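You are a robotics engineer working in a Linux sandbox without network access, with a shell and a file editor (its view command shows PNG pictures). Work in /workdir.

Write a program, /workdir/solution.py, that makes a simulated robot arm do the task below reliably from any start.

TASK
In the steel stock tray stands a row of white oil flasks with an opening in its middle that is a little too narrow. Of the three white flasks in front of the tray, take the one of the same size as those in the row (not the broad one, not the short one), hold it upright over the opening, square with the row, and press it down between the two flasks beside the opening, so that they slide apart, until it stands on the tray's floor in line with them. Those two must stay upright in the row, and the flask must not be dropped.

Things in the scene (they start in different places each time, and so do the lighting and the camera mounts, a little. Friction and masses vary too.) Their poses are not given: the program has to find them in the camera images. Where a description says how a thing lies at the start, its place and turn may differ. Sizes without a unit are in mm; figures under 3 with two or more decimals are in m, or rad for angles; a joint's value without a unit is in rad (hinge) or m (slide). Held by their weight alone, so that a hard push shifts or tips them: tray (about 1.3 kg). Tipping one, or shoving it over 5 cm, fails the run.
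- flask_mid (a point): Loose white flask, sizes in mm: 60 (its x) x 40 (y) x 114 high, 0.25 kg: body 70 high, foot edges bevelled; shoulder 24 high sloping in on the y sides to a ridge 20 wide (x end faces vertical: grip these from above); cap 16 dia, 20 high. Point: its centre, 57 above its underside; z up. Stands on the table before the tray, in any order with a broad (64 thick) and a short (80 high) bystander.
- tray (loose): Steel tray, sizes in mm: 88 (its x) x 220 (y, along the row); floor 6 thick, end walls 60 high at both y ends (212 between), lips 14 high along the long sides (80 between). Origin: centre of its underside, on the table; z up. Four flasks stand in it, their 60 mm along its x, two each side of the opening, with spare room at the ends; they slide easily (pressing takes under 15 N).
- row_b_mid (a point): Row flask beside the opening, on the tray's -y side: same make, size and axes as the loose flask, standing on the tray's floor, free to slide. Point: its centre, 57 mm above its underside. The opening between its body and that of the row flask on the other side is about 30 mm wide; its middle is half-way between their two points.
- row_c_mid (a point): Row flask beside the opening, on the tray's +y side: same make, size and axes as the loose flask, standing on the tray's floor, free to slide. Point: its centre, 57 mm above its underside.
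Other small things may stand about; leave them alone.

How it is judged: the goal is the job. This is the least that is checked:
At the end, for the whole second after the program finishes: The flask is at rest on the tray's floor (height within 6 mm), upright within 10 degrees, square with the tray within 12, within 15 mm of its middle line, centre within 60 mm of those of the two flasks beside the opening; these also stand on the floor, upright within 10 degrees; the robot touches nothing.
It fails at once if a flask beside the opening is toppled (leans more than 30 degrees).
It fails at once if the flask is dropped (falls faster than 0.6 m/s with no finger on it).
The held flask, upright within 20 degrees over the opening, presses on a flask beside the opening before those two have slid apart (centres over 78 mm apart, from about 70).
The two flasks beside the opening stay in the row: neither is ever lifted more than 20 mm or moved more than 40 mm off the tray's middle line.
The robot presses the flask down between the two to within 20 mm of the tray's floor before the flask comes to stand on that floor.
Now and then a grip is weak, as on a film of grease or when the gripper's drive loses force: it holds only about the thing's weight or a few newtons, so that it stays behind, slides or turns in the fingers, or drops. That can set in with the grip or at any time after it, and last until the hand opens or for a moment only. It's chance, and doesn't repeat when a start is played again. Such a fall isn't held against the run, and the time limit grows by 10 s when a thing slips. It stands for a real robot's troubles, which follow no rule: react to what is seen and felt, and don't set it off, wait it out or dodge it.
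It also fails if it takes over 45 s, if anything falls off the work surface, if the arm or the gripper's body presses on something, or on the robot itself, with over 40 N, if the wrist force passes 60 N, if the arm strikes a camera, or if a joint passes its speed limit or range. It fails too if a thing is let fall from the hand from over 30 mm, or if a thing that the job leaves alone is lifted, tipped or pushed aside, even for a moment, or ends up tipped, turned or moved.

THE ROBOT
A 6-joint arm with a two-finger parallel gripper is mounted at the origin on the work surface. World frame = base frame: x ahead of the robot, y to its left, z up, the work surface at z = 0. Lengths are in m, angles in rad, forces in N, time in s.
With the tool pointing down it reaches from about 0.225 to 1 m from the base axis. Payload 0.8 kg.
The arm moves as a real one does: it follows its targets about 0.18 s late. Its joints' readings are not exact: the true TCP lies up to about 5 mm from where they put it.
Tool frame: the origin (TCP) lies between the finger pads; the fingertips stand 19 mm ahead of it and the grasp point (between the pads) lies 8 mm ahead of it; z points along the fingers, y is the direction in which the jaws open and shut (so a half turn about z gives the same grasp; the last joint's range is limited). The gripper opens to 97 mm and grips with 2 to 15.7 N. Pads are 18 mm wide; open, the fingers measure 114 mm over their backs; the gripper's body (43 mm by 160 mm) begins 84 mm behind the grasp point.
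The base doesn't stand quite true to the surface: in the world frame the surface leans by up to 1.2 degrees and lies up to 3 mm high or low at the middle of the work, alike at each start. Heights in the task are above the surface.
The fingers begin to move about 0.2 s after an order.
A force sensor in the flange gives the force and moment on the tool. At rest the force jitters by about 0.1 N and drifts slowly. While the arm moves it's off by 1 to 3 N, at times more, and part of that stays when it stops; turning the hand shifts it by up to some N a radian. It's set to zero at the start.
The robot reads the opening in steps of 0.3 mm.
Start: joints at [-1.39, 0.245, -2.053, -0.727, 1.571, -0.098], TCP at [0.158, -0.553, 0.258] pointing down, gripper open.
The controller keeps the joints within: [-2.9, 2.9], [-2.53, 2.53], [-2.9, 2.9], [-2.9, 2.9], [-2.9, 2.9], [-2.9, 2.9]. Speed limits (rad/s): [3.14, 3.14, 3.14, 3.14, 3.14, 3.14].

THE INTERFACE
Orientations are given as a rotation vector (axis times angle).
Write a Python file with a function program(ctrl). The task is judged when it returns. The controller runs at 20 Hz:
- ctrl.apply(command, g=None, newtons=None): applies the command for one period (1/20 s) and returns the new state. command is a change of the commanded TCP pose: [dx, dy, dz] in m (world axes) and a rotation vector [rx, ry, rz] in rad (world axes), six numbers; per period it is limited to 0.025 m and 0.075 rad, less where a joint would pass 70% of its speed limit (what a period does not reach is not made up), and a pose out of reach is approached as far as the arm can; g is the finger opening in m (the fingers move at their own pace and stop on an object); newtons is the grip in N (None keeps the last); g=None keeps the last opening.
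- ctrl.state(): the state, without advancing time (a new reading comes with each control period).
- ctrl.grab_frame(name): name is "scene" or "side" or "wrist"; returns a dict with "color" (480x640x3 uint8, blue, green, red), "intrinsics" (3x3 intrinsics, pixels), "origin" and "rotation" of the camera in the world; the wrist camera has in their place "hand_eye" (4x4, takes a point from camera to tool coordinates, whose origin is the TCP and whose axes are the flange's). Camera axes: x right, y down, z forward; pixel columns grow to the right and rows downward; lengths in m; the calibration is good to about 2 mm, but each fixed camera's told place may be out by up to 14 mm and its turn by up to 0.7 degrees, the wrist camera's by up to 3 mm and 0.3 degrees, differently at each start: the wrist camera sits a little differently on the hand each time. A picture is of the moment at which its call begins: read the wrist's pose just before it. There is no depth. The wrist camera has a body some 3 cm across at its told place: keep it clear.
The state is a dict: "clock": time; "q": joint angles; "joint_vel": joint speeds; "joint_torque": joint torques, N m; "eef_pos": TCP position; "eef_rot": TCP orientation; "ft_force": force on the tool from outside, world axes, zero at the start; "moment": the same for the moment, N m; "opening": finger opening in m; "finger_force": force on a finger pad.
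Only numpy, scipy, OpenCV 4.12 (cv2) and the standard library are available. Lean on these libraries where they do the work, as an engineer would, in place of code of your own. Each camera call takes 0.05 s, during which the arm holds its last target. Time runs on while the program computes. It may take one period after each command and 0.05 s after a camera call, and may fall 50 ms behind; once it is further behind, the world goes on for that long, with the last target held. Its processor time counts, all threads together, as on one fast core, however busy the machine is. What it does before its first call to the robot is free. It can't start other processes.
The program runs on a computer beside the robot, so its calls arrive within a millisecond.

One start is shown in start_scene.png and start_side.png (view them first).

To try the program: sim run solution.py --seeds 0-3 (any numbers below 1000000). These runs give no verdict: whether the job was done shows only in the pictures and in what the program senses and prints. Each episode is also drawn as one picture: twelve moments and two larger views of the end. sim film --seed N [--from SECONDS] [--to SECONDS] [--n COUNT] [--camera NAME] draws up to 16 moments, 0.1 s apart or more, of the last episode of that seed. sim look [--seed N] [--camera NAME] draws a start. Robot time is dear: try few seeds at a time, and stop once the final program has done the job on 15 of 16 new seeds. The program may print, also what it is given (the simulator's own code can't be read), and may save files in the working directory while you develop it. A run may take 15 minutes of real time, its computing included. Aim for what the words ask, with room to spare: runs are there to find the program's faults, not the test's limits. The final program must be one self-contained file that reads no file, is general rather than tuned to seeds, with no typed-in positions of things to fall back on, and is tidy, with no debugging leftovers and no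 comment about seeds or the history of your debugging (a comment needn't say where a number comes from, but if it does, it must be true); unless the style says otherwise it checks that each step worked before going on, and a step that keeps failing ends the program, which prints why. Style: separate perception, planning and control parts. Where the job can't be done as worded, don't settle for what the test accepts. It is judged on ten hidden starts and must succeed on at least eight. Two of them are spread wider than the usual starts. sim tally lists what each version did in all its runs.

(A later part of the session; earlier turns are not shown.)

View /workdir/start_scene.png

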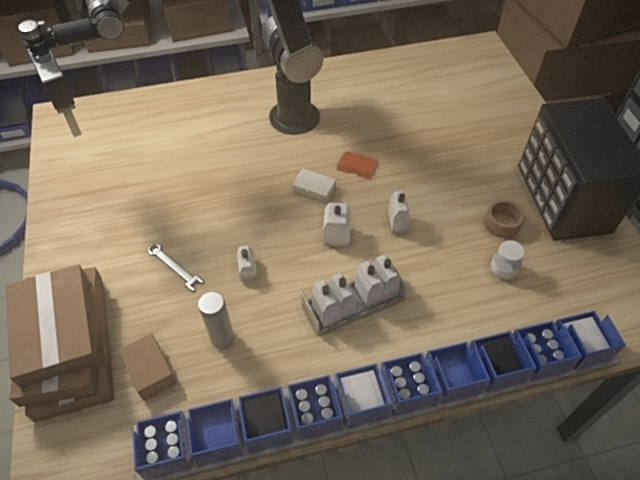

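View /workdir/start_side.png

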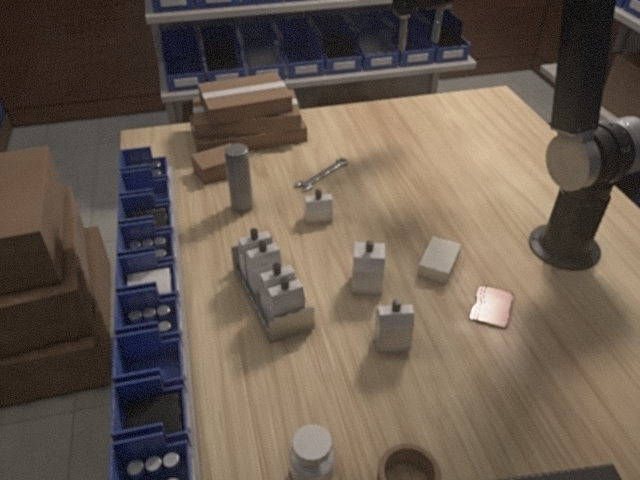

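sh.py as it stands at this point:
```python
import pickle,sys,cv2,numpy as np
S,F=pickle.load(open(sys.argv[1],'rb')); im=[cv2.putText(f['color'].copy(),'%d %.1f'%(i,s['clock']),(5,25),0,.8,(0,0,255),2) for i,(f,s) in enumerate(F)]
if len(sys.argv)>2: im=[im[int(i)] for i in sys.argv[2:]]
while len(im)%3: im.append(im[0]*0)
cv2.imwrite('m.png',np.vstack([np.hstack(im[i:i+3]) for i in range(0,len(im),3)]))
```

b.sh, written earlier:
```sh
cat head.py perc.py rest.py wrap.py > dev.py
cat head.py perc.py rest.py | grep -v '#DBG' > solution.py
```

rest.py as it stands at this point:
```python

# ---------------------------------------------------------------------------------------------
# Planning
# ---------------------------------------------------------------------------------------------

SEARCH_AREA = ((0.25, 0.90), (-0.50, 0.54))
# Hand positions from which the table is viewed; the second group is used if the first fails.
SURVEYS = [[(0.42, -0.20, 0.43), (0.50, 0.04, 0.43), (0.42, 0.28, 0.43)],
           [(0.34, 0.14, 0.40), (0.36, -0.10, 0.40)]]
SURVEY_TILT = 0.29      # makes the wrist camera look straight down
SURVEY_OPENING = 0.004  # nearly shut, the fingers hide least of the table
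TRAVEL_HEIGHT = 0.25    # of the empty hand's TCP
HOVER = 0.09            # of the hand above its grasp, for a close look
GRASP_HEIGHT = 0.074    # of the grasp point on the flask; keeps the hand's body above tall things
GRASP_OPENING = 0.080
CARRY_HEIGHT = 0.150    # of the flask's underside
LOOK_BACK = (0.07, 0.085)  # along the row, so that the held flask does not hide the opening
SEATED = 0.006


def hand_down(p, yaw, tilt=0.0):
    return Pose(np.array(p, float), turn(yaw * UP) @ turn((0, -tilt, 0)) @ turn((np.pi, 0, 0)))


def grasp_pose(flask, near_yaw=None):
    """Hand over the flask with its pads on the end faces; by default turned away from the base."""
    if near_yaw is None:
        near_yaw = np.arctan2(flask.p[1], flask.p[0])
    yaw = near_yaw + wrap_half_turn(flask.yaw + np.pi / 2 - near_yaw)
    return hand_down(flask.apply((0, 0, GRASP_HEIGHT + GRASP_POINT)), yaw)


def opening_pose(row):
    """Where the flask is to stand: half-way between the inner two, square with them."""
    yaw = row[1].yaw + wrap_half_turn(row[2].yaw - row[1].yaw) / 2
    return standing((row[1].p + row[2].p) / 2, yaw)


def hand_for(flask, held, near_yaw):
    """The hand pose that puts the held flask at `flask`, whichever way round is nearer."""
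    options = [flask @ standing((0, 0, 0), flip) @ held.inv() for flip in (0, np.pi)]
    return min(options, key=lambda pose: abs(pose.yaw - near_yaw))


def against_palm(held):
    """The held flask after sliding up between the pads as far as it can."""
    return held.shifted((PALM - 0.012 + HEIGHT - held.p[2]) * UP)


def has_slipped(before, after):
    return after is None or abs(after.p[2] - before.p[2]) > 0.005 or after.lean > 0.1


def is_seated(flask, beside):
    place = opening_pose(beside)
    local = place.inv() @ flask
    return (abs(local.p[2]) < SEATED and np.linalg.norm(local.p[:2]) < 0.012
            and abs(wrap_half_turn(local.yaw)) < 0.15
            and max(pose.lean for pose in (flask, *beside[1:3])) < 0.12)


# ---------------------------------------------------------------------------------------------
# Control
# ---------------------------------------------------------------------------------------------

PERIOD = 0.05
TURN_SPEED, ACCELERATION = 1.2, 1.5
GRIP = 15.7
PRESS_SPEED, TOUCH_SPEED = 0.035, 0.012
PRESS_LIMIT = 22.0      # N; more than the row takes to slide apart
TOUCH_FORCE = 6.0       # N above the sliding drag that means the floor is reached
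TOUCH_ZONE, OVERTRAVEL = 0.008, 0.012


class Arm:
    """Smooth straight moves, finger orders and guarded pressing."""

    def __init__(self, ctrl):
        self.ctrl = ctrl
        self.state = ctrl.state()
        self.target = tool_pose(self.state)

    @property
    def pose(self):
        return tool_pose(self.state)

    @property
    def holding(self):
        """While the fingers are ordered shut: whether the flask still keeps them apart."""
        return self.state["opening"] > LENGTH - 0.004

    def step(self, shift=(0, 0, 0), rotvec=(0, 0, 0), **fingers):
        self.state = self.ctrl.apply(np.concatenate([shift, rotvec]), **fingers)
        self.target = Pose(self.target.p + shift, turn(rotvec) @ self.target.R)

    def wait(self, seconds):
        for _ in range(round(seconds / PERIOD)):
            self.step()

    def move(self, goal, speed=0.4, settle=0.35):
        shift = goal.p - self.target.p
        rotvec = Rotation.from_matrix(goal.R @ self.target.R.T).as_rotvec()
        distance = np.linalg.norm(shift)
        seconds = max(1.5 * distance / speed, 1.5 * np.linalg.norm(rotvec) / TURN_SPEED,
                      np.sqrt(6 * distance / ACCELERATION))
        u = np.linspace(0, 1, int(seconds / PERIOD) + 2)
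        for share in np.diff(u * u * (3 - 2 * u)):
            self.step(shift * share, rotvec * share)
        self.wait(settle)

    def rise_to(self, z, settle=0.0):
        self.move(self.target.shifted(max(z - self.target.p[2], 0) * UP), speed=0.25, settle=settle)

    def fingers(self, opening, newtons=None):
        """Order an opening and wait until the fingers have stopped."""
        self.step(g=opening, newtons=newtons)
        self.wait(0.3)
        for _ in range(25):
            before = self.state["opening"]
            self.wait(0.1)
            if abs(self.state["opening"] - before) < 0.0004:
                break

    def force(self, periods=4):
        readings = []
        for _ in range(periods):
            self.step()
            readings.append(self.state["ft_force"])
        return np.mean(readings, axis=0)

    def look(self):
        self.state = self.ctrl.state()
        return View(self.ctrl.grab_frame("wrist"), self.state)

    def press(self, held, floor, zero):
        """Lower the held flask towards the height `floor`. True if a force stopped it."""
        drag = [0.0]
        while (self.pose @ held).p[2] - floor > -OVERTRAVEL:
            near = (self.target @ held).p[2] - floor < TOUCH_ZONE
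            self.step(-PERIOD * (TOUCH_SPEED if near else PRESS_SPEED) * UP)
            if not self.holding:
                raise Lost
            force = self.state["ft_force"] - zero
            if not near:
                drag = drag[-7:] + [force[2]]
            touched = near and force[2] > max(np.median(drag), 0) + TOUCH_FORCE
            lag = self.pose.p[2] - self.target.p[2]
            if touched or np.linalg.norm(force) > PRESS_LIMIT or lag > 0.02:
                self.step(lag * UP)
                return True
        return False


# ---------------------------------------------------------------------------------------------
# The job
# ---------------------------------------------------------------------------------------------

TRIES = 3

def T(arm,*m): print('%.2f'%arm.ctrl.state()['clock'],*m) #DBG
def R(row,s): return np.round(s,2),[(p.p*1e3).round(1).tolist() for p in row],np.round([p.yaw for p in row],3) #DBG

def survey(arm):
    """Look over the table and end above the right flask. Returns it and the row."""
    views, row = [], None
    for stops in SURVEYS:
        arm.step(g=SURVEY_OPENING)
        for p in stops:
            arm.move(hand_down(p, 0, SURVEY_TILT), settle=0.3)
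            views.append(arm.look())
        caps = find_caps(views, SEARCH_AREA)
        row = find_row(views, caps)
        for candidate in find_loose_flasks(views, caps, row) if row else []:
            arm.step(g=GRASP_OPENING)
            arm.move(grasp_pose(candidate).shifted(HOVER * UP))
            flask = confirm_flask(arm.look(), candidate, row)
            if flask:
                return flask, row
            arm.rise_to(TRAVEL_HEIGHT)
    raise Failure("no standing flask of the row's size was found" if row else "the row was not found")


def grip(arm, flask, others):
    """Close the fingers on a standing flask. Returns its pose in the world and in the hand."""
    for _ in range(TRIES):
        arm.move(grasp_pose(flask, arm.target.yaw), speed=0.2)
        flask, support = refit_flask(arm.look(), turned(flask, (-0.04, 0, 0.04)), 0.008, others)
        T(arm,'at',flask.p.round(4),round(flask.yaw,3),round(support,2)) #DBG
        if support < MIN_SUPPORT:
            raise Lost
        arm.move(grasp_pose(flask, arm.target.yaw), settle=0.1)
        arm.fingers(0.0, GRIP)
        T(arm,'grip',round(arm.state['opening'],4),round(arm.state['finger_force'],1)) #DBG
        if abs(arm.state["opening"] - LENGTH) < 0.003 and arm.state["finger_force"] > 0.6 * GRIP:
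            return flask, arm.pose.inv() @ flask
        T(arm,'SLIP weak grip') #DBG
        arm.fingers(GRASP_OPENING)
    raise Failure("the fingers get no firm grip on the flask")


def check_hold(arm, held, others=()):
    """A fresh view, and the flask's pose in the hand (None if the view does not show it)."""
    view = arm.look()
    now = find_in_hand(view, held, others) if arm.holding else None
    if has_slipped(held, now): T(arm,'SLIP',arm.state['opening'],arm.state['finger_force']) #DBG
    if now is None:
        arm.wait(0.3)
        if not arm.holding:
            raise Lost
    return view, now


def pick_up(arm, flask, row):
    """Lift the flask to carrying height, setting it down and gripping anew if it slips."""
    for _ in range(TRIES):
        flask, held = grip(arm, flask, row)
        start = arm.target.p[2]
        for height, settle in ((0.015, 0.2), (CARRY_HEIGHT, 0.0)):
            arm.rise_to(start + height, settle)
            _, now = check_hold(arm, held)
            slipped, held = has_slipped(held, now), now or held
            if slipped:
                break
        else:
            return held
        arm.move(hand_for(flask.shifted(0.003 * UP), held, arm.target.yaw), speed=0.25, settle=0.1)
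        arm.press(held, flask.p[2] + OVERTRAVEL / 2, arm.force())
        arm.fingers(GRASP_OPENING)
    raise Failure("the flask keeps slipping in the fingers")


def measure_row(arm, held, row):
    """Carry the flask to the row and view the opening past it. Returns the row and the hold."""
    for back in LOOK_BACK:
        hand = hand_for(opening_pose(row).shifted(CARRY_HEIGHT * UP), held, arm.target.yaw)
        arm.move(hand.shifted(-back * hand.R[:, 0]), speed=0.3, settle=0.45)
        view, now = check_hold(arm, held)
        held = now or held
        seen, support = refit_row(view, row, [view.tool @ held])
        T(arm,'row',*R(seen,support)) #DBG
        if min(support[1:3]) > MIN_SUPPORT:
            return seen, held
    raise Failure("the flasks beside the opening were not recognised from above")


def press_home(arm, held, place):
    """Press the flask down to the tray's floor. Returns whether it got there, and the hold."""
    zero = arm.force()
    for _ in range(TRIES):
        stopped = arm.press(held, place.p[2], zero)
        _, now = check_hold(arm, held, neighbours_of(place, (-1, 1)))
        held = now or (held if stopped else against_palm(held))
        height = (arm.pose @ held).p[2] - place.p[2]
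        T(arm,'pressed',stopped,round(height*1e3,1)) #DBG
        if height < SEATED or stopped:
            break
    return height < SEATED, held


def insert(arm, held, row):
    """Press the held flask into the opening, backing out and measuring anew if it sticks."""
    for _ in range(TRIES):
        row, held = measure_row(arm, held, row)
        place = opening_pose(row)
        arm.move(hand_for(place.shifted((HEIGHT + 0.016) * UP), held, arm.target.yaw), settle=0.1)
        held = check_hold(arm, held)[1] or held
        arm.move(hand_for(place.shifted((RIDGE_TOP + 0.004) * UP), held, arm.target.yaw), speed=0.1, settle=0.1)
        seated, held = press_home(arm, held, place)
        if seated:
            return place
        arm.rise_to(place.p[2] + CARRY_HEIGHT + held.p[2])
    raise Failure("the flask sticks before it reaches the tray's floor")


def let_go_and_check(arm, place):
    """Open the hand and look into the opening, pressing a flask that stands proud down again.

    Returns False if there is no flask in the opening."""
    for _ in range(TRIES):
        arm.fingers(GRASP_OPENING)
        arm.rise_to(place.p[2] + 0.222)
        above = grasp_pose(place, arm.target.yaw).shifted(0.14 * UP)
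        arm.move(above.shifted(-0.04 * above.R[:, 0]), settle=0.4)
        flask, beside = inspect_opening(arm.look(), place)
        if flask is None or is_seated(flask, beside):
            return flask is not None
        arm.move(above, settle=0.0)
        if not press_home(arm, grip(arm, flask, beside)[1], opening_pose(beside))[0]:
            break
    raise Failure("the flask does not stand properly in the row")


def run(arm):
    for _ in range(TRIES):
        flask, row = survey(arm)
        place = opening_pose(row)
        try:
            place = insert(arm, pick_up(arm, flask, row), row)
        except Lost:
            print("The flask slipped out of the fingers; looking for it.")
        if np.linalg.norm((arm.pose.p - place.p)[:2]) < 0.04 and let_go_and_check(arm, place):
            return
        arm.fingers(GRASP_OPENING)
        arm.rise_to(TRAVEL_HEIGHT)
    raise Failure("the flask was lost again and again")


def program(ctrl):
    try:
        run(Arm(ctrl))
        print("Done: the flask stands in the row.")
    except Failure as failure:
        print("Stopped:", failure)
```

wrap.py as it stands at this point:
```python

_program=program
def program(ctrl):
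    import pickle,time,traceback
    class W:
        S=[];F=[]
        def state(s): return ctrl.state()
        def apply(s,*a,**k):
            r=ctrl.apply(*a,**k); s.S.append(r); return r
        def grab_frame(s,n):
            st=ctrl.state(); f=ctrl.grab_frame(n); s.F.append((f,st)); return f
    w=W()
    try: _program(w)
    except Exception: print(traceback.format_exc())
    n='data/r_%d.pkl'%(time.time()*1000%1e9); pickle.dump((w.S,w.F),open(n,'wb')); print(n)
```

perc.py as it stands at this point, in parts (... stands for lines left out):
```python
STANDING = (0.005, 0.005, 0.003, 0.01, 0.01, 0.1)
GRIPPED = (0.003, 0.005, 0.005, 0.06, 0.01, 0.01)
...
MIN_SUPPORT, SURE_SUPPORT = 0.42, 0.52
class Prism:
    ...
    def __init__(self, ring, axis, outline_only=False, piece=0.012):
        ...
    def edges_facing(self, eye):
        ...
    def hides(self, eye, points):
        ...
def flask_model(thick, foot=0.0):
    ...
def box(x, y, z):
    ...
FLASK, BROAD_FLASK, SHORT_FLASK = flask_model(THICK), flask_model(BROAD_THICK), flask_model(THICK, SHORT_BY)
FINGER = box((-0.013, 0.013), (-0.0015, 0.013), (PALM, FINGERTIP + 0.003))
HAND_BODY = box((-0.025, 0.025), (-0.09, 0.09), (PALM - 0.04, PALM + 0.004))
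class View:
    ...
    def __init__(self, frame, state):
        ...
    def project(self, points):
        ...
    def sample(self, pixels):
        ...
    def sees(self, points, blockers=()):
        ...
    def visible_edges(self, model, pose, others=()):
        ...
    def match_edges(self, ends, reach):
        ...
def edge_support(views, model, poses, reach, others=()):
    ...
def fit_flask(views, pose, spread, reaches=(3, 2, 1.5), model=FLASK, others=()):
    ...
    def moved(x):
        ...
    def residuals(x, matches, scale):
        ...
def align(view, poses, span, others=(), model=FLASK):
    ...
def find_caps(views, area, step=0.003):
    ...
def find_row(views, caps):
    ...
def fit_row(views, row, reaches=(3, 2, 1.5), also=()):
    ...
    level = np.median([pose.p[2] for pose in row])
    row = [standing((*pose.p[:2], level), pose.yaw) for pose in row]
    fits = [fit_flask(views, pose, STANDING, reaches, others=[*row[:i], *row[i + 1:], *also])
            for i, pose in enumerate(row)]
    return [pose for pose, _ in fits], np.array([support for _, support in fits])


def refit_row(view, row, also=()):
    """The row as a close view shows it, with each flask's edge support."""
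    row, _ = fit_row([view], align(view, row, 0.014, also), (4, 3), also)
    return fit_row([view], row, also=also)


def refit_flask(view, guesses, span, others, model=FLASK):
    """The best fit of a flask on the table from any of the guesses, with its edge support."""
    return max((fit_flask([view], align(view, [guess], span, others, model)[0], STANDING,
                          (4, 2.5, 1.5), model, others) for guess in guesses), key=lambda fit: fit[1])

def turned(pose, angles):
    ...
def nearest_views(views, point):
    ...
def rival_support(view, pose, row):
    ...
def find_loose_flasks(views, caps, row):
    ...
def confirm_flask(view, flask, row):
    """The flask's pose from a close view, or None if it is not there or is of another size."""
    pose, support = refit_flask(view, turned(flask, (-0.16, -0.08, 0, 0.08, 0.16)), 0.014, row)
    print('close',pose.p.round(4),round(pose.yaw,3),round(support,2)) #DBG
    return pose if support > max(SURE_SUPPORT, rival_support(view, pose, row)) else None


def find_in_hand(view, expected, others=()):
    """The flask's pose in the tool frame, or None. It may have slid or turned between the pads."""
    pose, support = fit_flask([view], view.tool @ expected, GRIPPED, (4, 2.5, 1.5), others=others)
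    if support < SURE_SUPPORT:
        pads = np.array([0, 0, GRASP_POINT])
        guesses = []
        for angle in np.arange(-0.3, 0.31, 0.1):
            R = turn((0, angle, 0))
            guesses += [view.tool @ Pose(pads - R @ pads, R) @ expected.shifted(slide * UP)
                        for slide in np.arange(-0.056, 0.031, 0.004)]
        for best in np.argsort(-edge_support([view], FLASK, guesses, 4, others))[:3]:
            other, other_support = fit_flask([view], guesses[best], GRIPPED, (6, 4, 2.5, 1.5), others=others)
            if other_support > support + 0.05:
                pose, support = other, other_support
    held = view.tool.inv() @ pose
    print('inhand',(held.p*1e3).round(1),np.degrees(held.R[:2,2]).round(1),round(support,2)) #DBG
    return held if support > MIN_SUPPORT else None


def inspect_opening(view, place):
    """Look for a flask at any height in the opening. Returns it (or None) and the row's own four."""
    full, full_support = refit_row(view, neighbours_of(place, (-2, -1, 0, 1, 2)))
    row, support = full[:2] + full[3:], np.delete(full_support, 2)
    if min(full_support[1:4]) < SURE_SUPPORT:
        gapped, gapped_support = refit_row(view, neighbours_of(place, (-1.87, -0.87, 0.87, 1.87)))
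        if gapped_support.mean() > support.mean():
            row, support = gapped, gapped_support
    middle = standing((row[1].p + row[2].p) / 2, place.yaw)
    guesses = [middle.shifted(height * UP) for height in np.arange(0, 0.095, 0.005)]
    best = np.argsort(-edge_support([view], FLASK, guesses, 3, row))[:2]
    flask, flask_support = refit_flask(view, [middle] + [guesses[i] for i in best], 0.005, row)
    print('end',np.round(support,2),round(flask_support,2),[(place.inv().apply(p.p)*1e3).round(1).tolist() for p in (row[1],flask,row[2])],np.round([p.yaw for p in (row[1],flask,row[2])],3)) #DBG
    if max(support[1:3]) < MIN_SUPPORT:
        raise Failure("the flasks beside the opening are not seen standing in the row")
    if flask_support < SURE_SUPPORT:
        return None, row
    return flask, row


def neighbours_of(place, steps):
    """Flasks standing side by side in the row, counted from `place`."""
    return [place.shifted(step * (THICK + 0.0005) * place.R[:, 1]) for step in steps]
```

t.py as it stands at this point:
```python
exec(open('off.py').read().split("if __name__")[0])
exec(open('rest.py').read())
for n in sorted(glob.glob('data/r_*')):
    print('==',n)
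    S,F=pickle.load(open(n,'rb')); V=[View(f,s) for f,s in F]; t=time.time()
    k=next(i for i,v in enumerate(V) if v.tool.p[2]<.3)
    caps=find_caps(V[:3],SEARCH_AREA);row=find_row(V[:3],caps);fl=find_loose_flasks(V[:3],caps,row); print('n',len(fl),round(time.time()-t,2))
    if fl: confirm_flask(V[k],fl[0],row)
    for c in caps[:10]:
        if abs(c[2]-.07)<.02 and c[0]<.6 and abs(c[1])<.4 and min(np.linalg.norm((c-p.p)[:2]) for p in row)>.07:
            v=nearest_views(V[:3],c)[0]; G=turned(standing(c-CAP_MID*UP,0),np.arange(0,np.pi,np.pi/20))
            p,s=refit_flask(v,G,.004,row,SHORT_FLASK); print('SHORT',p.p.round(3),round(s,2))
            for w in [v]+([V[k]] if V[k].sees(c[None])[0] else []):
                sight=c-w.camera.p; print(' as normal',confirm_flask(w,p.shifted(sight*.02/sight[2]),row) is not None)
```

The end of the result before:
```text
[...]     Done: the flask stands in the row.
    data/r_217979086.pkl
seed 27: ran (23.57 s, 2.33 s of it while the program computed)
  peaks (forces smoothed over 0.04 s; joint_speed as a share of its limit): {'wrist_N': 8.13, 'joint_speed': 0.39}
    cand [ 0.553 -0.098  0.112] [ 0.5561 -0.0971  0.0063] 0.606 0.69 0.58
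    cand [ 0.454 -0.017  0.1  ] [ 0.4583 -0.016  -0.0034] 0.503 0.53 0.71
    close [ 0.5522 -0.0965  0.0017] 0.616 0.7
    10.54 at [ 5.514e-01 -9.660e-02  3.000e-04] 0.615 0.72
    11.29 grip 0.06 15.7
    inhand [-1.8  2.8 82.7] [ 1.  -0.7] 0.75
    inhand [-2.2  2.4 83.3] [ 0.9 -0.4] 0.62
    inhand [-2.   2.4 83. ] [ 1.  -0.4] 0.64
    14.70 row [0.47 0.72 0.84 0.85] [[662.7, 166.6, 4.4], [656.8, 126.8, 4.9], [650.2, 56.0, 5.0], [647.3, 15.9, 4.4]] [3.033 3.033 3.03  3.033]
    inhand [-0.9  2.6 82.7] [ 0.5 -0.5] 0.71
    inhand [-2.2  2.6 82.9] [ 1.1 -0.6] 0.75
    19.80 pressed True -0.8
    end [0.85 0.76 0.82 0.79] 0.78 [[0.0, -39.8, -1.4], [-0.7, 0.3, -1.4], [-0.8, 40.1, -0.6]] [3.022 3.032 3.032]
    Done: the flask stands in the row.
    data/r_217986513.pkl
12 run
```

```bash
cd /workdir; python3 - <<'E'
s=open('rest.py').read()
s=s.replace("CARRY_HEIGHT = 0.150 ","CARRY_HEIGHT = 0.165 ")
a=s.index("def press_home"); b=s.index("def insert")
s=s[:a]+'''def press_home(arm, held, place):
    """Press the flask down to the tray's floor. Returns whether it got there, and the hold.

    In a weak grip the flask slides up between the pads and no force stops the hand; the hand
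    then goes on, if need be with its palm on the cap, until the flask sinks no further."""
    zero, height = arm.force(), np.inf
    for _ in range(TRIES + 1):
        stopped = arm.press(held, place.p[2], zero)
        _, now = check_hold(arm, held, neighbours_of(place, (-1, 1)))
        held = now or (held if stopped else against_palm(held))
        before, height = height, (arm.pose @ held).p[2] - place.p[2]
        T(arm,'pressed',stopped,round(height*1e3,1)) #DBG
        if stopped or before - height < 0.002:
            break
    return height < SEATED, held


'''+s[b:]
open('rest.py','w').write(s)
E
sh b.sh
cat > inj.py <<'E'
import sys
mode=sys.argv[1]
s=open('dev.py').read()
s=s.replace("r=ctrl.apply(*a,**k); s.S.append(r); return r","k=s.inject(k); r=dict(ctrl.apply(*a,**k)); s.S.append(r)\n            if s.fake: r['finger_force']=15.7\n            return r")
s=s.replace("        S=[];F=[]\n",'''        S=[];F=[];n=0;shut=False;fake=False;done=False;top=False;t=0
        def inject(s,k):
            st=ctrl.state(); z=st['eef_pos'][2]; M=%r
            if k.get('g')==0.0: s.n+=1; s.shut=True
            elif k.get('g'): s.shut=False; s.fake=False
            if s.shut and z>.235: s.top=True
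            if M=='behind' and k.get('g')==0.0 and s.n==1: s.fake=True; return dict(g=.0615)
            if M=='wedge' and s.top and z<.161 and not s.done: s.done=True; print('INJ',st['clock']); return dict(g=.0607)
            if M=='weak' and s.top and z<.18 and not s.done: s.done=True; print('INJ',st['clock']); return dict(newtons=2)
            if M=='drop' and s.shut and z>.098 and s.n==1 and not s.done:
                s.t+=1
                if s.t==4: print('INJ',st['clock']); return dict(g=.063)
                if s.t==16: s.done=True; return dict(g=0.001)
            return k
'''%mode)
open('inj_%s.py'%mode,'w').write(s)
E
for m in behind wedge weak drop; do python3 inj.py $m; done
f(){ echo "#### $1"; sim run inj_$1.py --seeds $2 | grep -v -e rivals -e printed -e '^    row' -e cand; }; f behind 2; f wedge 4; f weak 5; f drop 7
```

```text
#### behind
seed 2: ran (26.87 s, 1.57 s of it while the program computed)
  peaks (forces smoothed over 0.04 s; joint_speed as a share of its limit): {'wrist_N': 8.13, 'joint_speed': 0.41}
    close [ 0.5017  0.0142 -0.0009] 1.447 0.69
    9.05 at [5.025e-01 1.430e-02 3.000e-04] 1.441 0.67
    9.85 grip 0.0616 15.7
    inhand [-0.7  0.8 96.9] [ 0.3 -0.4] 0.67
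    10.53 SLIP 0.061619999999999994 0.21457782480865717
    13.18 at [5.023e-01 1.390e-02 4.000e-04] 1.437 0.65
    13.88 grip 0.06 15.7
    inhand [ 0.1  1.4 83.6] [ 0.3 -0.5] 0.75
    inhand [-0.5  1.2 83.5] [ 0.8 -0.4] 0.76
    inhand [ 1.   1.  84.7] [-0.7 -0.1] 0.67
    17.81 row [0.8  0.68 0.67 0.48] [[669.4, 43.0, 6.8], [656.7, 3.2, 6.9], [640.2, -65.4, 6.6], [628.7, -109.2, 7.3]] [2.889 2.879 2.899 2.885]
    inhand [ 0.   0.9 84.1] [ 0.2 -0.1] 0.79
    inhand [-1.8  1.3 84.6] [ 1.1 -0.3] 0.73
    23.01 pressed True -2.0
    end [0.72 0.75 0.7  0.73] 0.69 [[1.6, -41.7, 0.2], [-1.2, -1.8, -0.4], [-0.5, 37.6, -0.5]] [2.871 2.877 2.876]
    Done: the flask stands in the row.
    data/r_218102549.pkl
seed 2 drawn, picture: /workdir/pics/film_33_2.png
1 run
#### wedge
seed 4: ran (25.21 s, 1.81 s of it while the program computed)
  peaks (forces smoothed over 0.04 s; joint_speed as a share of its limit): {'wrist_N': 29.08, 'joint_speed': 0.53}
    close [ 0.4218 -0.0478 -0.0008] 2.554 0.71
    9.13 at [ 0.4219 -0.049  -0.0005] 2.553 0.81
    9.88 grip 0.06 15.7
    inhand [-0.8 -0.1 95.2] [1.  0.2] 0.77
    10.53 SLIP 0.060039999999999996 10.05110299101716
    13.18 at [ 0.4239 -0.0507 -0.0005] 2.555 0.81
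    13.93 grip 0.06 15.7
    inhand [-1.1  0.3 82.7] [1.2 0.1] 0.8
    inhand [-1.3 -0.  82.4] [1.5 0.3] 0.88
    inhand [-1.4  0.1 87.8] [1.5 0. ] 0.84
    17.07 SLIP 0.060039999999999996 15.699712000787258
    17.19 row [0.63 0.68 0.7  0.55] [[682.3, 186.1, 5.3], [668.8, 147.1, 4.3], [649.1, 79.9, 4.9], [636.9, 41.6, 5.1]] [2.883 2.886 2.886 2.89 ]
    inhand [-1.2 -0.  88.8] [1.1 0.2] 0.78
    INJ 19.8417
    inhand [ -4.9  -3.2 113.6] [3.9 0.5] 0.85
    21.47 SLIP 0.060672 13.743229316103225
    21.47 pressed True -1.3
    end [0.26 0.65 0.79 0.83] 0.71 [[-2.2, -41.8, 0.6], [-0.8, -1.7, -0.8], [1.1, 38.9, -1.1]] [2.865 2.872 2.882]
    Done: the flask stands in the row.
    data/r_218159701.pkl
seed 4 drawn, picture: /workdir/pics/film_34_4.png
1 run
#### weak
seed 5: ran (23.97 s, 1.02 s of it while the program computed)
  peaks (forces smoothed over 0.04 s; joint_speed as a share of its limit): {'wrist_N': 4.56, 'joint_speed': 0.27}
    close [0.4033 0.2189 0.0015] 0.812 0.67
    8.28 at [ 0.402   0.2193 -0.0012] 0.812 0.71
    9.07 grip 0.06 15.7
    inhand [-2.4  1.7 82.1] [ 1.3 -0.7] 0.75
    inhand [-2.5  1.6 82.1] [ 1.4 -0.5] 0.82
    inhand [-2.5  1.4 82. ] [ 1.3 -0.5] 0.81
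    12.72 row [0.83 0.78 0.77 0.65] [[679.0, -26.1, 5.3], [684.3, 13.1, 4.5], [691.4, 84.0, 4.7], [697.3, 124.6, 5.0]] [-0.135 -0.151 -0.121 -0.141]
    inhand [-2.   1.4 82.5] [ 0.9 -0.5] 0.83
    INJ 14.625
    inhand [-4.9  1.7 70.7] [ 0.9 -0.7] 0.67
    18.83 SLIP 0.060039999999999996 1.9921638630330563
    18.83 pressed False -0.4
    inhand [-12.8   1.6  55.4] [ 6.8 -0.7] 0.58
    19.91 SLIP 0.060039999999999996 1.991706972476095
    19.91 pressed False 3.1
    end [0.8  0.53 0.71 0.87] 0.62 [[2.2, -39.3, 0.4], [-1.1, 2.7, 1.9], [-0.9, 42.8, -1.2]] [-0.146 -0.138 -0.138]
    Done: the flask stands in the row.
    data/r_218212700.pkl
seed 5 drawn, picture: /workdir/pics/film_35_5.png
1 run
#### drop
seed 7: ran (36.0 s, 2.05 s of it while the program computed)
  peaks (forces smoothed over 0.04 s; joint_speed as a share of its limit): {'wrist_N': 6.28, 'joint_speed': 0.47}
    close [ 0.513  -0.2516  0.004 ] 2.557 0.73
    9.36 at [ 0.5127 -0.2525  0.0037] 2.566 0.8
    10.06 grip 0.06 15.7
    inhand [-1.6 -0.9 82.6] [1.4 0.2] 0.78
    INJ 10.7083
    inhand [ 3.2 -0.  41.8] [-10.4   0.3] 0.27
    11.68 SLIP 0.062884 0.0
    The flask slipped out of the fingers; looking for it.
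    close [ 0.5174 -0.2549  0.0055] 2.569 0.72
    22.54 at [ 0.5171 -0.2564  0.0039] 2.582 0.79
    23.29 grip 0.06 15.7
    inhand [-1.8 -0.9 82.6] [1.5 0.2] 0.81
    inhand [-2.   0.1 83.3] [ 1.3 -0.4] 0.73
    inhand [-1.8 -0.2 82.9] [ 1.5 -0.3] 0.79
    26.99 row [0.8  0.68 0.73 0.76] [[645.2, 30.4, 5.8], [654.7, 69.6, 6.1], [667.2, 138.3, 5.9], [677.0, 178.9, 5.5]] [-0.173 -0.168 -0.175 -0.17 ]
    inhand [-1.5 -0.1 83.2] [ 1.2 -0.3] 0.75
    inhand [-4.4 -0.2 83. ] [ 3.1 -0.1] 0.78
    32.19 pressed True -0.6
    end [0.85 0.76 0.81 0.77] 0.8 [[-0.8, -39.2, -0.2], [0.6, 0.9, 3.2], [0.6, 40.2, 0.9]] [-0.154 -0.175 -0.177]
    Done: the flask stands in the row.
    data/r_218279919.pkl
seed 7 drawn, picture: /workdir/pics/film_36_7.png
1 run
```

```bash
cd /workdir; sed -e 's/if stopped or before - height < 0.002:/if stopped:/' -e 's/range(TRIES + 1)/range(8)/' inj_weak.py > inj_palm.py; sim run inj_palm.py --seeds 6 | grep -v -e rivals -e printed -e '^    row' -e cand; python3 sh.py $(ls -t data/r_* | head -1) -4 -3 -2
```

View /workdir/m.png

```text
seed 6: ran (28.57 s, 1.62 s of it while the program computed)
  peaks (forces smoothed over 0.04 s; joint_speed as a share of its limit): {'wrist_N': 11.52, 'joint_speed': 0.28}
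    close [ 0.5396 -0.3237  0.0068] 1.63 0.65
    10.08 at [ 0.5381 -0.3248  0.0046] 1.641 0.62
    10.88 grip 0.06 15.7
    inhand [-1.8  1.2 82.6] [ 1.4 -0. ] 0.7
    inhand [-2.4  0.9 82.1] [1.8 0.1] 0.73
    inhand [-1.9  0.7 82. ] [1.7 0.2] 0.75
    14.71 row [0.45 0.6  0.61 0.71] [[618.2, -120.4, 10.0], [624.2, -77.6, 8.4], [630.7, -8.5, 9.5], [631.5, 32.4, 9.1]] [-0.058 -0.079 -0.084 -0.083]
    inhand [-1.3  0.5 81.8] [1.4 0.3] 0.68
    INJ 16.7083
    inhand [-2.6  0.3 68. ] [1.9 0.5] 0.67
    20.87 SLIP 0.060039999999999996 1.997761856764555
    20.87 pressed False 1.5
    inhand [-7.4  0.6 54.8] [4.5 0.7] 0.69
    22.14 SLIP 0.060039999999999996 1.988421423593536
    22.14 pressed False 0.6
    inhand [-16.2   1.2  33. ] [13.   0.8] 0.45
    23.32 SLIP 0.060039999999999996 1.9887776300311089
    23.32 pressed False 9.5
    inhand [-11.7   1.7 -17.6] [23.7  0.7] 0.38
    24.23 SLIP 0.060672 2.022455781698227
    24.53 pressed True 1.1
    end [0.79 0.63 0.59 0.76] 0.54 [[-0.6, -41.2, -0.9], [0.1, -0.9, 2.0], [1.0, 38.6, -0.8]] [-0.079 -0.074 -0.056]
    Done: the flask stands in the row.
    data/r_218352643.pkl
seed 6 drawn, picture: /workdir/pics/film_37_6.png
1 run
```

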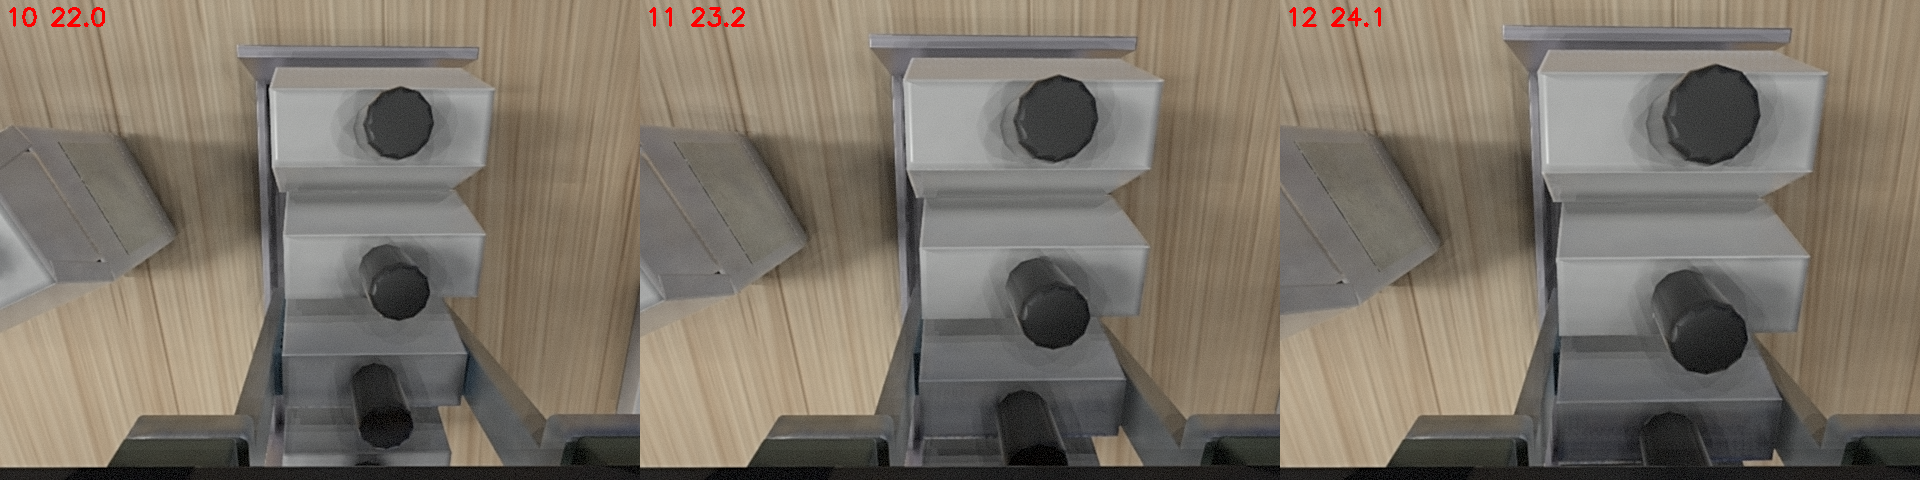

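```bash
cd /workdir; python3 - <<'E'
s=open('perc.py').read()
a=s.index("def inspect_opening")
s=s[:a]+'''def find_in_opening(view, place, others, span):
    """The flask standing upright at any height over `place`, or None."""
    guesses = [place.shifted(height * UP) for height in np.arange(-0.008, 0.095, 0.004)]
    best = np.argsort(-edge_support([view], FLASK, guesses, 3, others))[:3]
    flask, support = refit_flask(view, [place] + [guesses[i] for i in best], span, others)
    print('opening',(place.inv().apply(flask.p)*1e3).round(1),round(flask.lean,3),round(support,2)) #DBG
    return flask if support > SURE_SUPPORT else None


def inspect_row(view, place):
    """The flask in the opening (or None) and the row's own four."""
    full, full_support = refit_row(view, neighbours_of(place, (-2, -1, 0, 1, 2)))
    row, support = full[:2] + full[3:], np.delete(full_support, 2)
    if min(full_support[1:4]) < SURE_SUPPORT:
        gapped, gapped_support = refit_row(view, neighbours_of(place, (-1.87, -0.87, 0.87, 1.87)))
        if gapped_support.mean() > support.mean():
            row, support = gapped, gapped_support
    print('end',np.round(support,2),[(place.inv().apply(p.p)*1e3).round(1).tolist() for p in row[1:3]]) #DBG
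    if min(support[1:3]) < MIN_SUPPORT:
        raise Failure("the flasks beside the opening are not seen standing in the row")
    return find_in_opening(view, standing((row[1].p + row[2].p) / 2, place.yaw), row, 0.005), row


'''+s[s.index("def neighbours_of"):]
s=s.replace("def find_in_hand(view, expected, others=()):","def find_in_hand(view, expected):").replace("(4, 2.5, 1.5), others=others)\n    if support < SURE","(4, 2.5, 1.5))\n    if support < SURE").replace("guesses, 4, others))[:3]:","guesses, 4))[:3]:").replace("(6, 4, 2.5, 1.5), others=others)","(6, 4, 2.5, 1.5))").replace("np.arange(-0.056, 0.031, 0.004)","np.arange(-0.016, 0.031, 0.004)")
s=s.replace('''def refit_row(view, row, also=()):
    """The row as a close view shows it, with each flask's edge support."""
    row, _ = fit_row([view], align(view, row, 0.014, also), (4, 3), also)
''','''def refit_row(view, row, also=()):
    """The row as a close view shows it, with each flask's edge support."""
    row = align(view, row, 0.014, also)
    row = [align(view, [pose], 0.004, [*row[:i], *row[i + 1:], *also])[0] for i, pose in enumerate(row)]
    row, _ = fit_row([view], row, (4, 3), also)
''')
open('perc.py','w').write(s)
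s=open('rest.py').read()
s=s.replace("PALM - 0.012 + HEIGHT","PALM + HEIGHT").replace("inspect_opening","inspect_row")
s=s.replace("def check_hold(arm, held, others=()):","def check_hold(arm, held):").replace("find_in_hand(view, held, others)","find_in_hand(view, held)")
s=s.replace('''        _, now = check_hold(arm, held, neighbours_of(place, (-1, 1)))
        held = now or (held if stopped else against_palm(held))
''','''        view = arm.look()
        flask = find_in_opening(view, place, neighbours_of(place, (-1, 1)), 0.005)
        if flask:
            held = view.tool.inv() @ flask
        elif not stopped:
            held = against_palm(held)
''')
open('rest.py','w').write(s)
E
cat > t.py <<'E'
exec(open('off.py').read().split("if __name__")[0])
exec(open('rest.py').read())
import io,contextlib
for n in sorted(glob.glob('data/r_*'))[2:]:
    S,F=pickle.load(open(n,'rb')); V=[View(f,s) for f,s in F]
    with contextlib.redirect_stdout(io.StringIO()):
        caps=find_caps(V[:3],SEARCH_AREA);row=find_row(V[:3],caps)
        k=max(i for i,v in enumerate(V[:-1]) if v.tool.p[2]>.205)-1
        held=find_in_hand(V[k],Pose(np.array([0,0,.082]),turn((np.pi,0,0))@turn(UP*np.pi/2)))
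    r0,s=refit_row(V[k],row,[V[k].tool@held]); g=opening_pose(r0)
    print('==',n,s.round(2))
    for v in V[k+2:-1]: find_in_opening(v,g,neighbours_of(g,(-1,1)),.005)
    try: f,b=inspect_row(V[-1],g); print(f and is_seated(f,b))
    except Failure as e: print('FAIL',e)
E
python3 t.py | paste -sd' ' | sed 's/==/\n/g'
```

```text

 data/r_217234098.pkl [0.46 0.77 0.72 0.79] opening [ 0.4 -0.3 -1.1] 0.001 0.73 end [0.89 0.86 0.75 0.77] [[-0.7, -38.8, -1.9], [0.1, 41.1, -1.7]] opening [ 0.8  0.5 -0.2] 0.006 0.73 True 
 data/r_217234913.pkl [0.63 0.69 0.59 0.58] opening [-0.3  0.4 -5.2] 0.004 0.83 end [0.64 0.64 0.8  0.87] [[-2.2, -41.8, -2.7], [-0.2, 37.6, -2.1]] opening [ 1.   1.5 -3.8] 0.004 0.71 True 
 data/r_217235439.pkl [0.79 0.67 0.69 0.42] opening [-1.3  0.6 -1.8] 0.003 0.73 end [0.78 0.73 0.84 0.86] [[2.0, -41.5, -0.2], [-0.0, 38.4, -0.1]] opening [-1.8 -0.8  1.4] 0.004 0.75 True 
 data/r_217240416.pkl [0.79 0.78 0.7  0.39] opening [ 0.1  0.2 -1.6] 0.003 0.76 end [0.85 0.58 0.9  0.88] [[2.5, -41.2, -0.4], [0.1, 39.4, -0.9]] opening [ 0.2 -1.2  2.5] 0.007 0.86 True 
 data/r_217264897.pkl [0.57 0.69 0.75 0.76] opening [0.3 0.2 1. ] 0.001 0.82 end [0.85 0.84 0.8  0.73] [[-0.9, -38.9, -0.2], [0.4, 40.3, -0.6]] opening [1.1 0.3 1.3] 0.005 0.76 True 
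 data/r_217265830.pkl [0.42 0.65 0.71 0.71] opening [0.4 0.1 1. ] 0.002 0.69 end [0.85 0.77 0.64 0.74] [[-0.5, -39.4, -1.1], [0.0, 40.8, -1.9]] opening [ 1.1 -0.7 -2.6] 0.004 0.71 True 
 data/r_217546444.pkl [0.39 0.68 0.75 0.8 ] opening [-0.5 -0.2 -1.8] 0.004 0.83 end [0.88 0.9  0.75 0.8 ] [[-0.5, -39.9, -2.0], [-1.2, 39.8, -1.5]] opening [-0.   0.  -1.9] 0.005 0.89 True 
 data/r_217551785.pkl [0.75 0.71 0.74 0.5 ] opening [ 0.8  0.9 -0.4] 0.004 0.72 end [0.79 0.61 0.84 0.86] [[0.1, -40.2, 0.1], [3.1, 39.6, -0.3]] opening [-0.3 -1.2  1.9] 0.004 0.76 True 
 data/r_217555390.pkl [0.68 0.7  0.64 0.34] opening [-0.  -0.5 -0.9] 0.003 0.69 end [0.7  0.68 0.83 0.78] [[2.5, -40.6, -1.0], [0.1, 38.9, 0.1]] opening [ 0.   0.6 -1.8] 0.004 0.75 True 
 data/r_217555685.pkl [0.79 0.74 0.62 0.49] opening [-0.4  1.1 -1.6] 0.004 0.75 end [0.78 0.7  0.88 0.92] [[2.6, -41.3, 2.3], [-0.1, 40.5, -1.1]] opening [-2.2  0.7 -1.2] 0.001 0.8 True 
 data/r_217584527.pkl [0.36 0.74 0.71 0.81] opening [-0.3 -0.1 -2.1] 0.001 0.87 end [0.85 0.76 0.64 0.77] [[-1.5, -39.3, -1.9], [-0.4, 40.5, -1.0]] opening [-0.4  0.2 -2. ] 0.006 0.76 True 
 data/r_217591807.pkl [0.73 0.69 0.7  0.76] opening [-0.5 -0.1 -0. ] 0.001 0.7 end [0.67 0.69 0.75 0.86] [[-0.9, -40.3, -0.9], [1.6, 39.3, 0.5]] opening [-1.5  0.2 -0.4] 0.005 0.72 True 
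 data/r_217602565.pkl [0.73 0.72 0.72 0.28] opening [-0.7  0.2 -0.2] 0.003 0.76 end [0.69 0.67 0.85 0.8 ] [[1.4, -42.0, -0.4], [-0.0, 38.5, -0.8]] opening [-1.9  0.1 -0.4] 0.005 0.77 True 
 data/r_217607344.pkl [0.73 0.72 0.62 0.3 ] opening [-0.4  0.5  1. ] 0.003 0.79 end [0.83 0.67 0.85 0.81] [[1.3, -42.6, 0.9], [0.3, 37.9, 0.7]] opening [-1.4  0.7 -1.6] 0.005 0.81 True 
 data/r_217886146.pkl [0.7  0.69 0.63 0.3 ] opening [-0.4  0.2 -2.5] 0.001 0.78 end [0.71 0.7  0.72 0.84] [[-0.1, -41.2, 1.1], [-0.1, 37.6, -0.7]] opening [-0.9  0.9 -6.6] 0.003 0.71 False 
 data/r_217886464.pkl [0.31 0.65 0.77 0.7 ] opening [-0.1 -0.5 -1.1] 0.002 0.68 end [0.83 0.79 0.61 0.69] [[0.5, -39.5, -0.3], [-1.9, 39.0, 0.2]] opening [ 0.5  0.  -4.3] 0.002 0.79 True 
 data/r_217886660.pkl [0.59 0.76 0.69 0.77] opening [ 0.6 -0.  -5.3] 0.004 0.79 end [0.78 0.77 0.75 0.79] [[-0.5, -37.3, -2.0], [-0.1, 41.5, -2.3]] opening [ 1.7 -0.5 -3.2] 0.003 0.76 True 
 data/r_217888637.pkl [0.66 0.72 0.63 0.38] opening [ 0.8 -0.5  0.7] 0.004 0.83 end [0.69 0.66 0.76 0.81] [[0.9, -39.5, 0.1], [0.4, 39.4, -1.1]] opening [-0.4 -0.3 -0.1] 0.002 0.69 True 
 data/r_217923062.pkl [0.74 0.75 0.61 0.36] opening [-0.5  0.6 -0.3] 0.003 0.85 end [0.78 0.72 0.76 0.77] [[-0.6, -41.9, 0.2], [0.3, 38.5, -0.8]] opening [-0.8  0.7 -0.4] 0.006 0.76 True 
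 data/r_217924838.pkl [0.69 0.72 0.71 0.79] opening [ 0.3  0.1 -0.2] 0.001 0.63 end [0.83 0.75 0.83 0.77] [[-1.1, -40.8, 0.2], [0.8, 39.3, -0.3]] opening [1.9 0.4 1.6] 0.003 0.78 True 
 data/r_217925811.pkl [0.35 0.66 0.74 0.8 ] opening [-0.6  1.5 -0.7] 0.005 0.72 end [0.87 0.73 0.75 0.81] [[1.4, -39.5, -0.6], [-2.0, 40.0, 0.6]] opening [-1.  -0.2  0.4] 0.003 0.77 True 
 data/r_217930057.pkl [0.7  0.65 0.63 0.73] opening [-0.7 -0.2  0.3] 0.003 0.8 end [0.74 0.79 0.8  0.91] [[-0.1, -41.3, 0.5], [0.8, 38.5, -0.3]] opening [-1.8  0.5 -0.9] 0.005 0.76 True 
 data/r_217970835.pkl [0.81 0.8  0.78 0.18] opening [-0.6  0.7 -2.4] 0.003 0.79 end [0.4  0.82 0.79 0.85] [[1.5, -42.1, 0.2], [-0.8, 37.7, 0.1]] opening [-1.5  0.3 -0.1] 0.005 0.79 True 
 data/r_217979086.pkl [0.77 0.67 0.68 0.  ] opening [-0.3  0.8  0.6] 0.002 0.74 end [0.76 0.73 0.64 0.8 ] [[0.4, -41.2, 0.5], [-0.5, 38.4, 0.1]] opening [-1.1 -0.  -0.4] 0.004 0.6 True 
 data/r_217984981.pkl [0.73 0.63 0.63 0.66] opening [-1.5  0.4 -5.5] 0.003 0.72 end [0.83 0.67 0.77 0.51] [[-0.8, -38.4, -2.2], [0.0, 38.9, -3.4]] opening [-0.2 -1.5 -7.3] 0.002 0.8 False 
 data/r_217986513.pkl [0.5  0.73 0.84 0.85] opening [-0.5 -0.1 -0.9] 0.001 0.74 end [0.85 0.76 0.82 0.79] [[0.1, -39.8, -1.5], [-0.8, 40.1, -0.8]] opening [-0.4  0.1 -0.3] 0.003 0.78 True 
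 data/r_218102549.pkl [0.8  0.68 0.68 0.48] opening [-0.5  0.1 -1.2] 0.003 0.8 end [0.72 0.75 0.71 0.75] [[1.5, -41.6, 0.2], [-0.6, 37.6, -0.6]] opening [-1.6  0.2 -0.1] 0.002 0.69 True 
 data/r_218159701.pkl [0.63 0.68 0.7  0.55] opening [ 0.5 -1.7 -1.6] 0.006 0.81 end [0.69 0.67 0.79 0.83] [[-2.1, -41.8, -0.0], [1.1, 39.0, -1.3]] opening [-0.3 -0.2 -0.4] 0.006 0.71 True 
 data/r_218212700.pkl [0.83 0.78 0.77 0.63] opening [0.3 2.3 0.3] 0.001 0.64 opening [-0.4  3.3 -1.1] 0.002 0.55 end [0.75 0.69 0.72 0.88] [[2.4, -36.7, 0.0], [-1.0, 42.8, -1.2]] opening [-2.5  1.9  1.8] 0.006 0.66 True 
 data/r_218279919.pkl [0.66 0.67 0.73 0.75] opening [ 0.9  0.1 -1.3] 0.005 0.76 end [0.88 0.76 0.81 0.77] [[-0.8, -39.1, -0.6], [0.6, 40.2, 0.5]] opening [ 0.7 -0.5 -2.1] 0.005 0.8 True 
 data/r_218352643.pkl [0.4  0.61 0.61 0.71] opening [ 0.1 -1.5  1.2] 0.002 0.66 opening [ 0.4 -2.3 -0.3] 0.002 0.68 opening [-4.1  1.8 42. ] 0.005 0.51 opening [-5.4 -0.  23.2] 0.002 0.23 end [0.79 0.63 0.59 0.76] [[-0.7, -41.2, -0.8], [0.9, 38.6, -0.8]] opening [ 0.6 -1.  -5.9] 0.003 0.61 True
```

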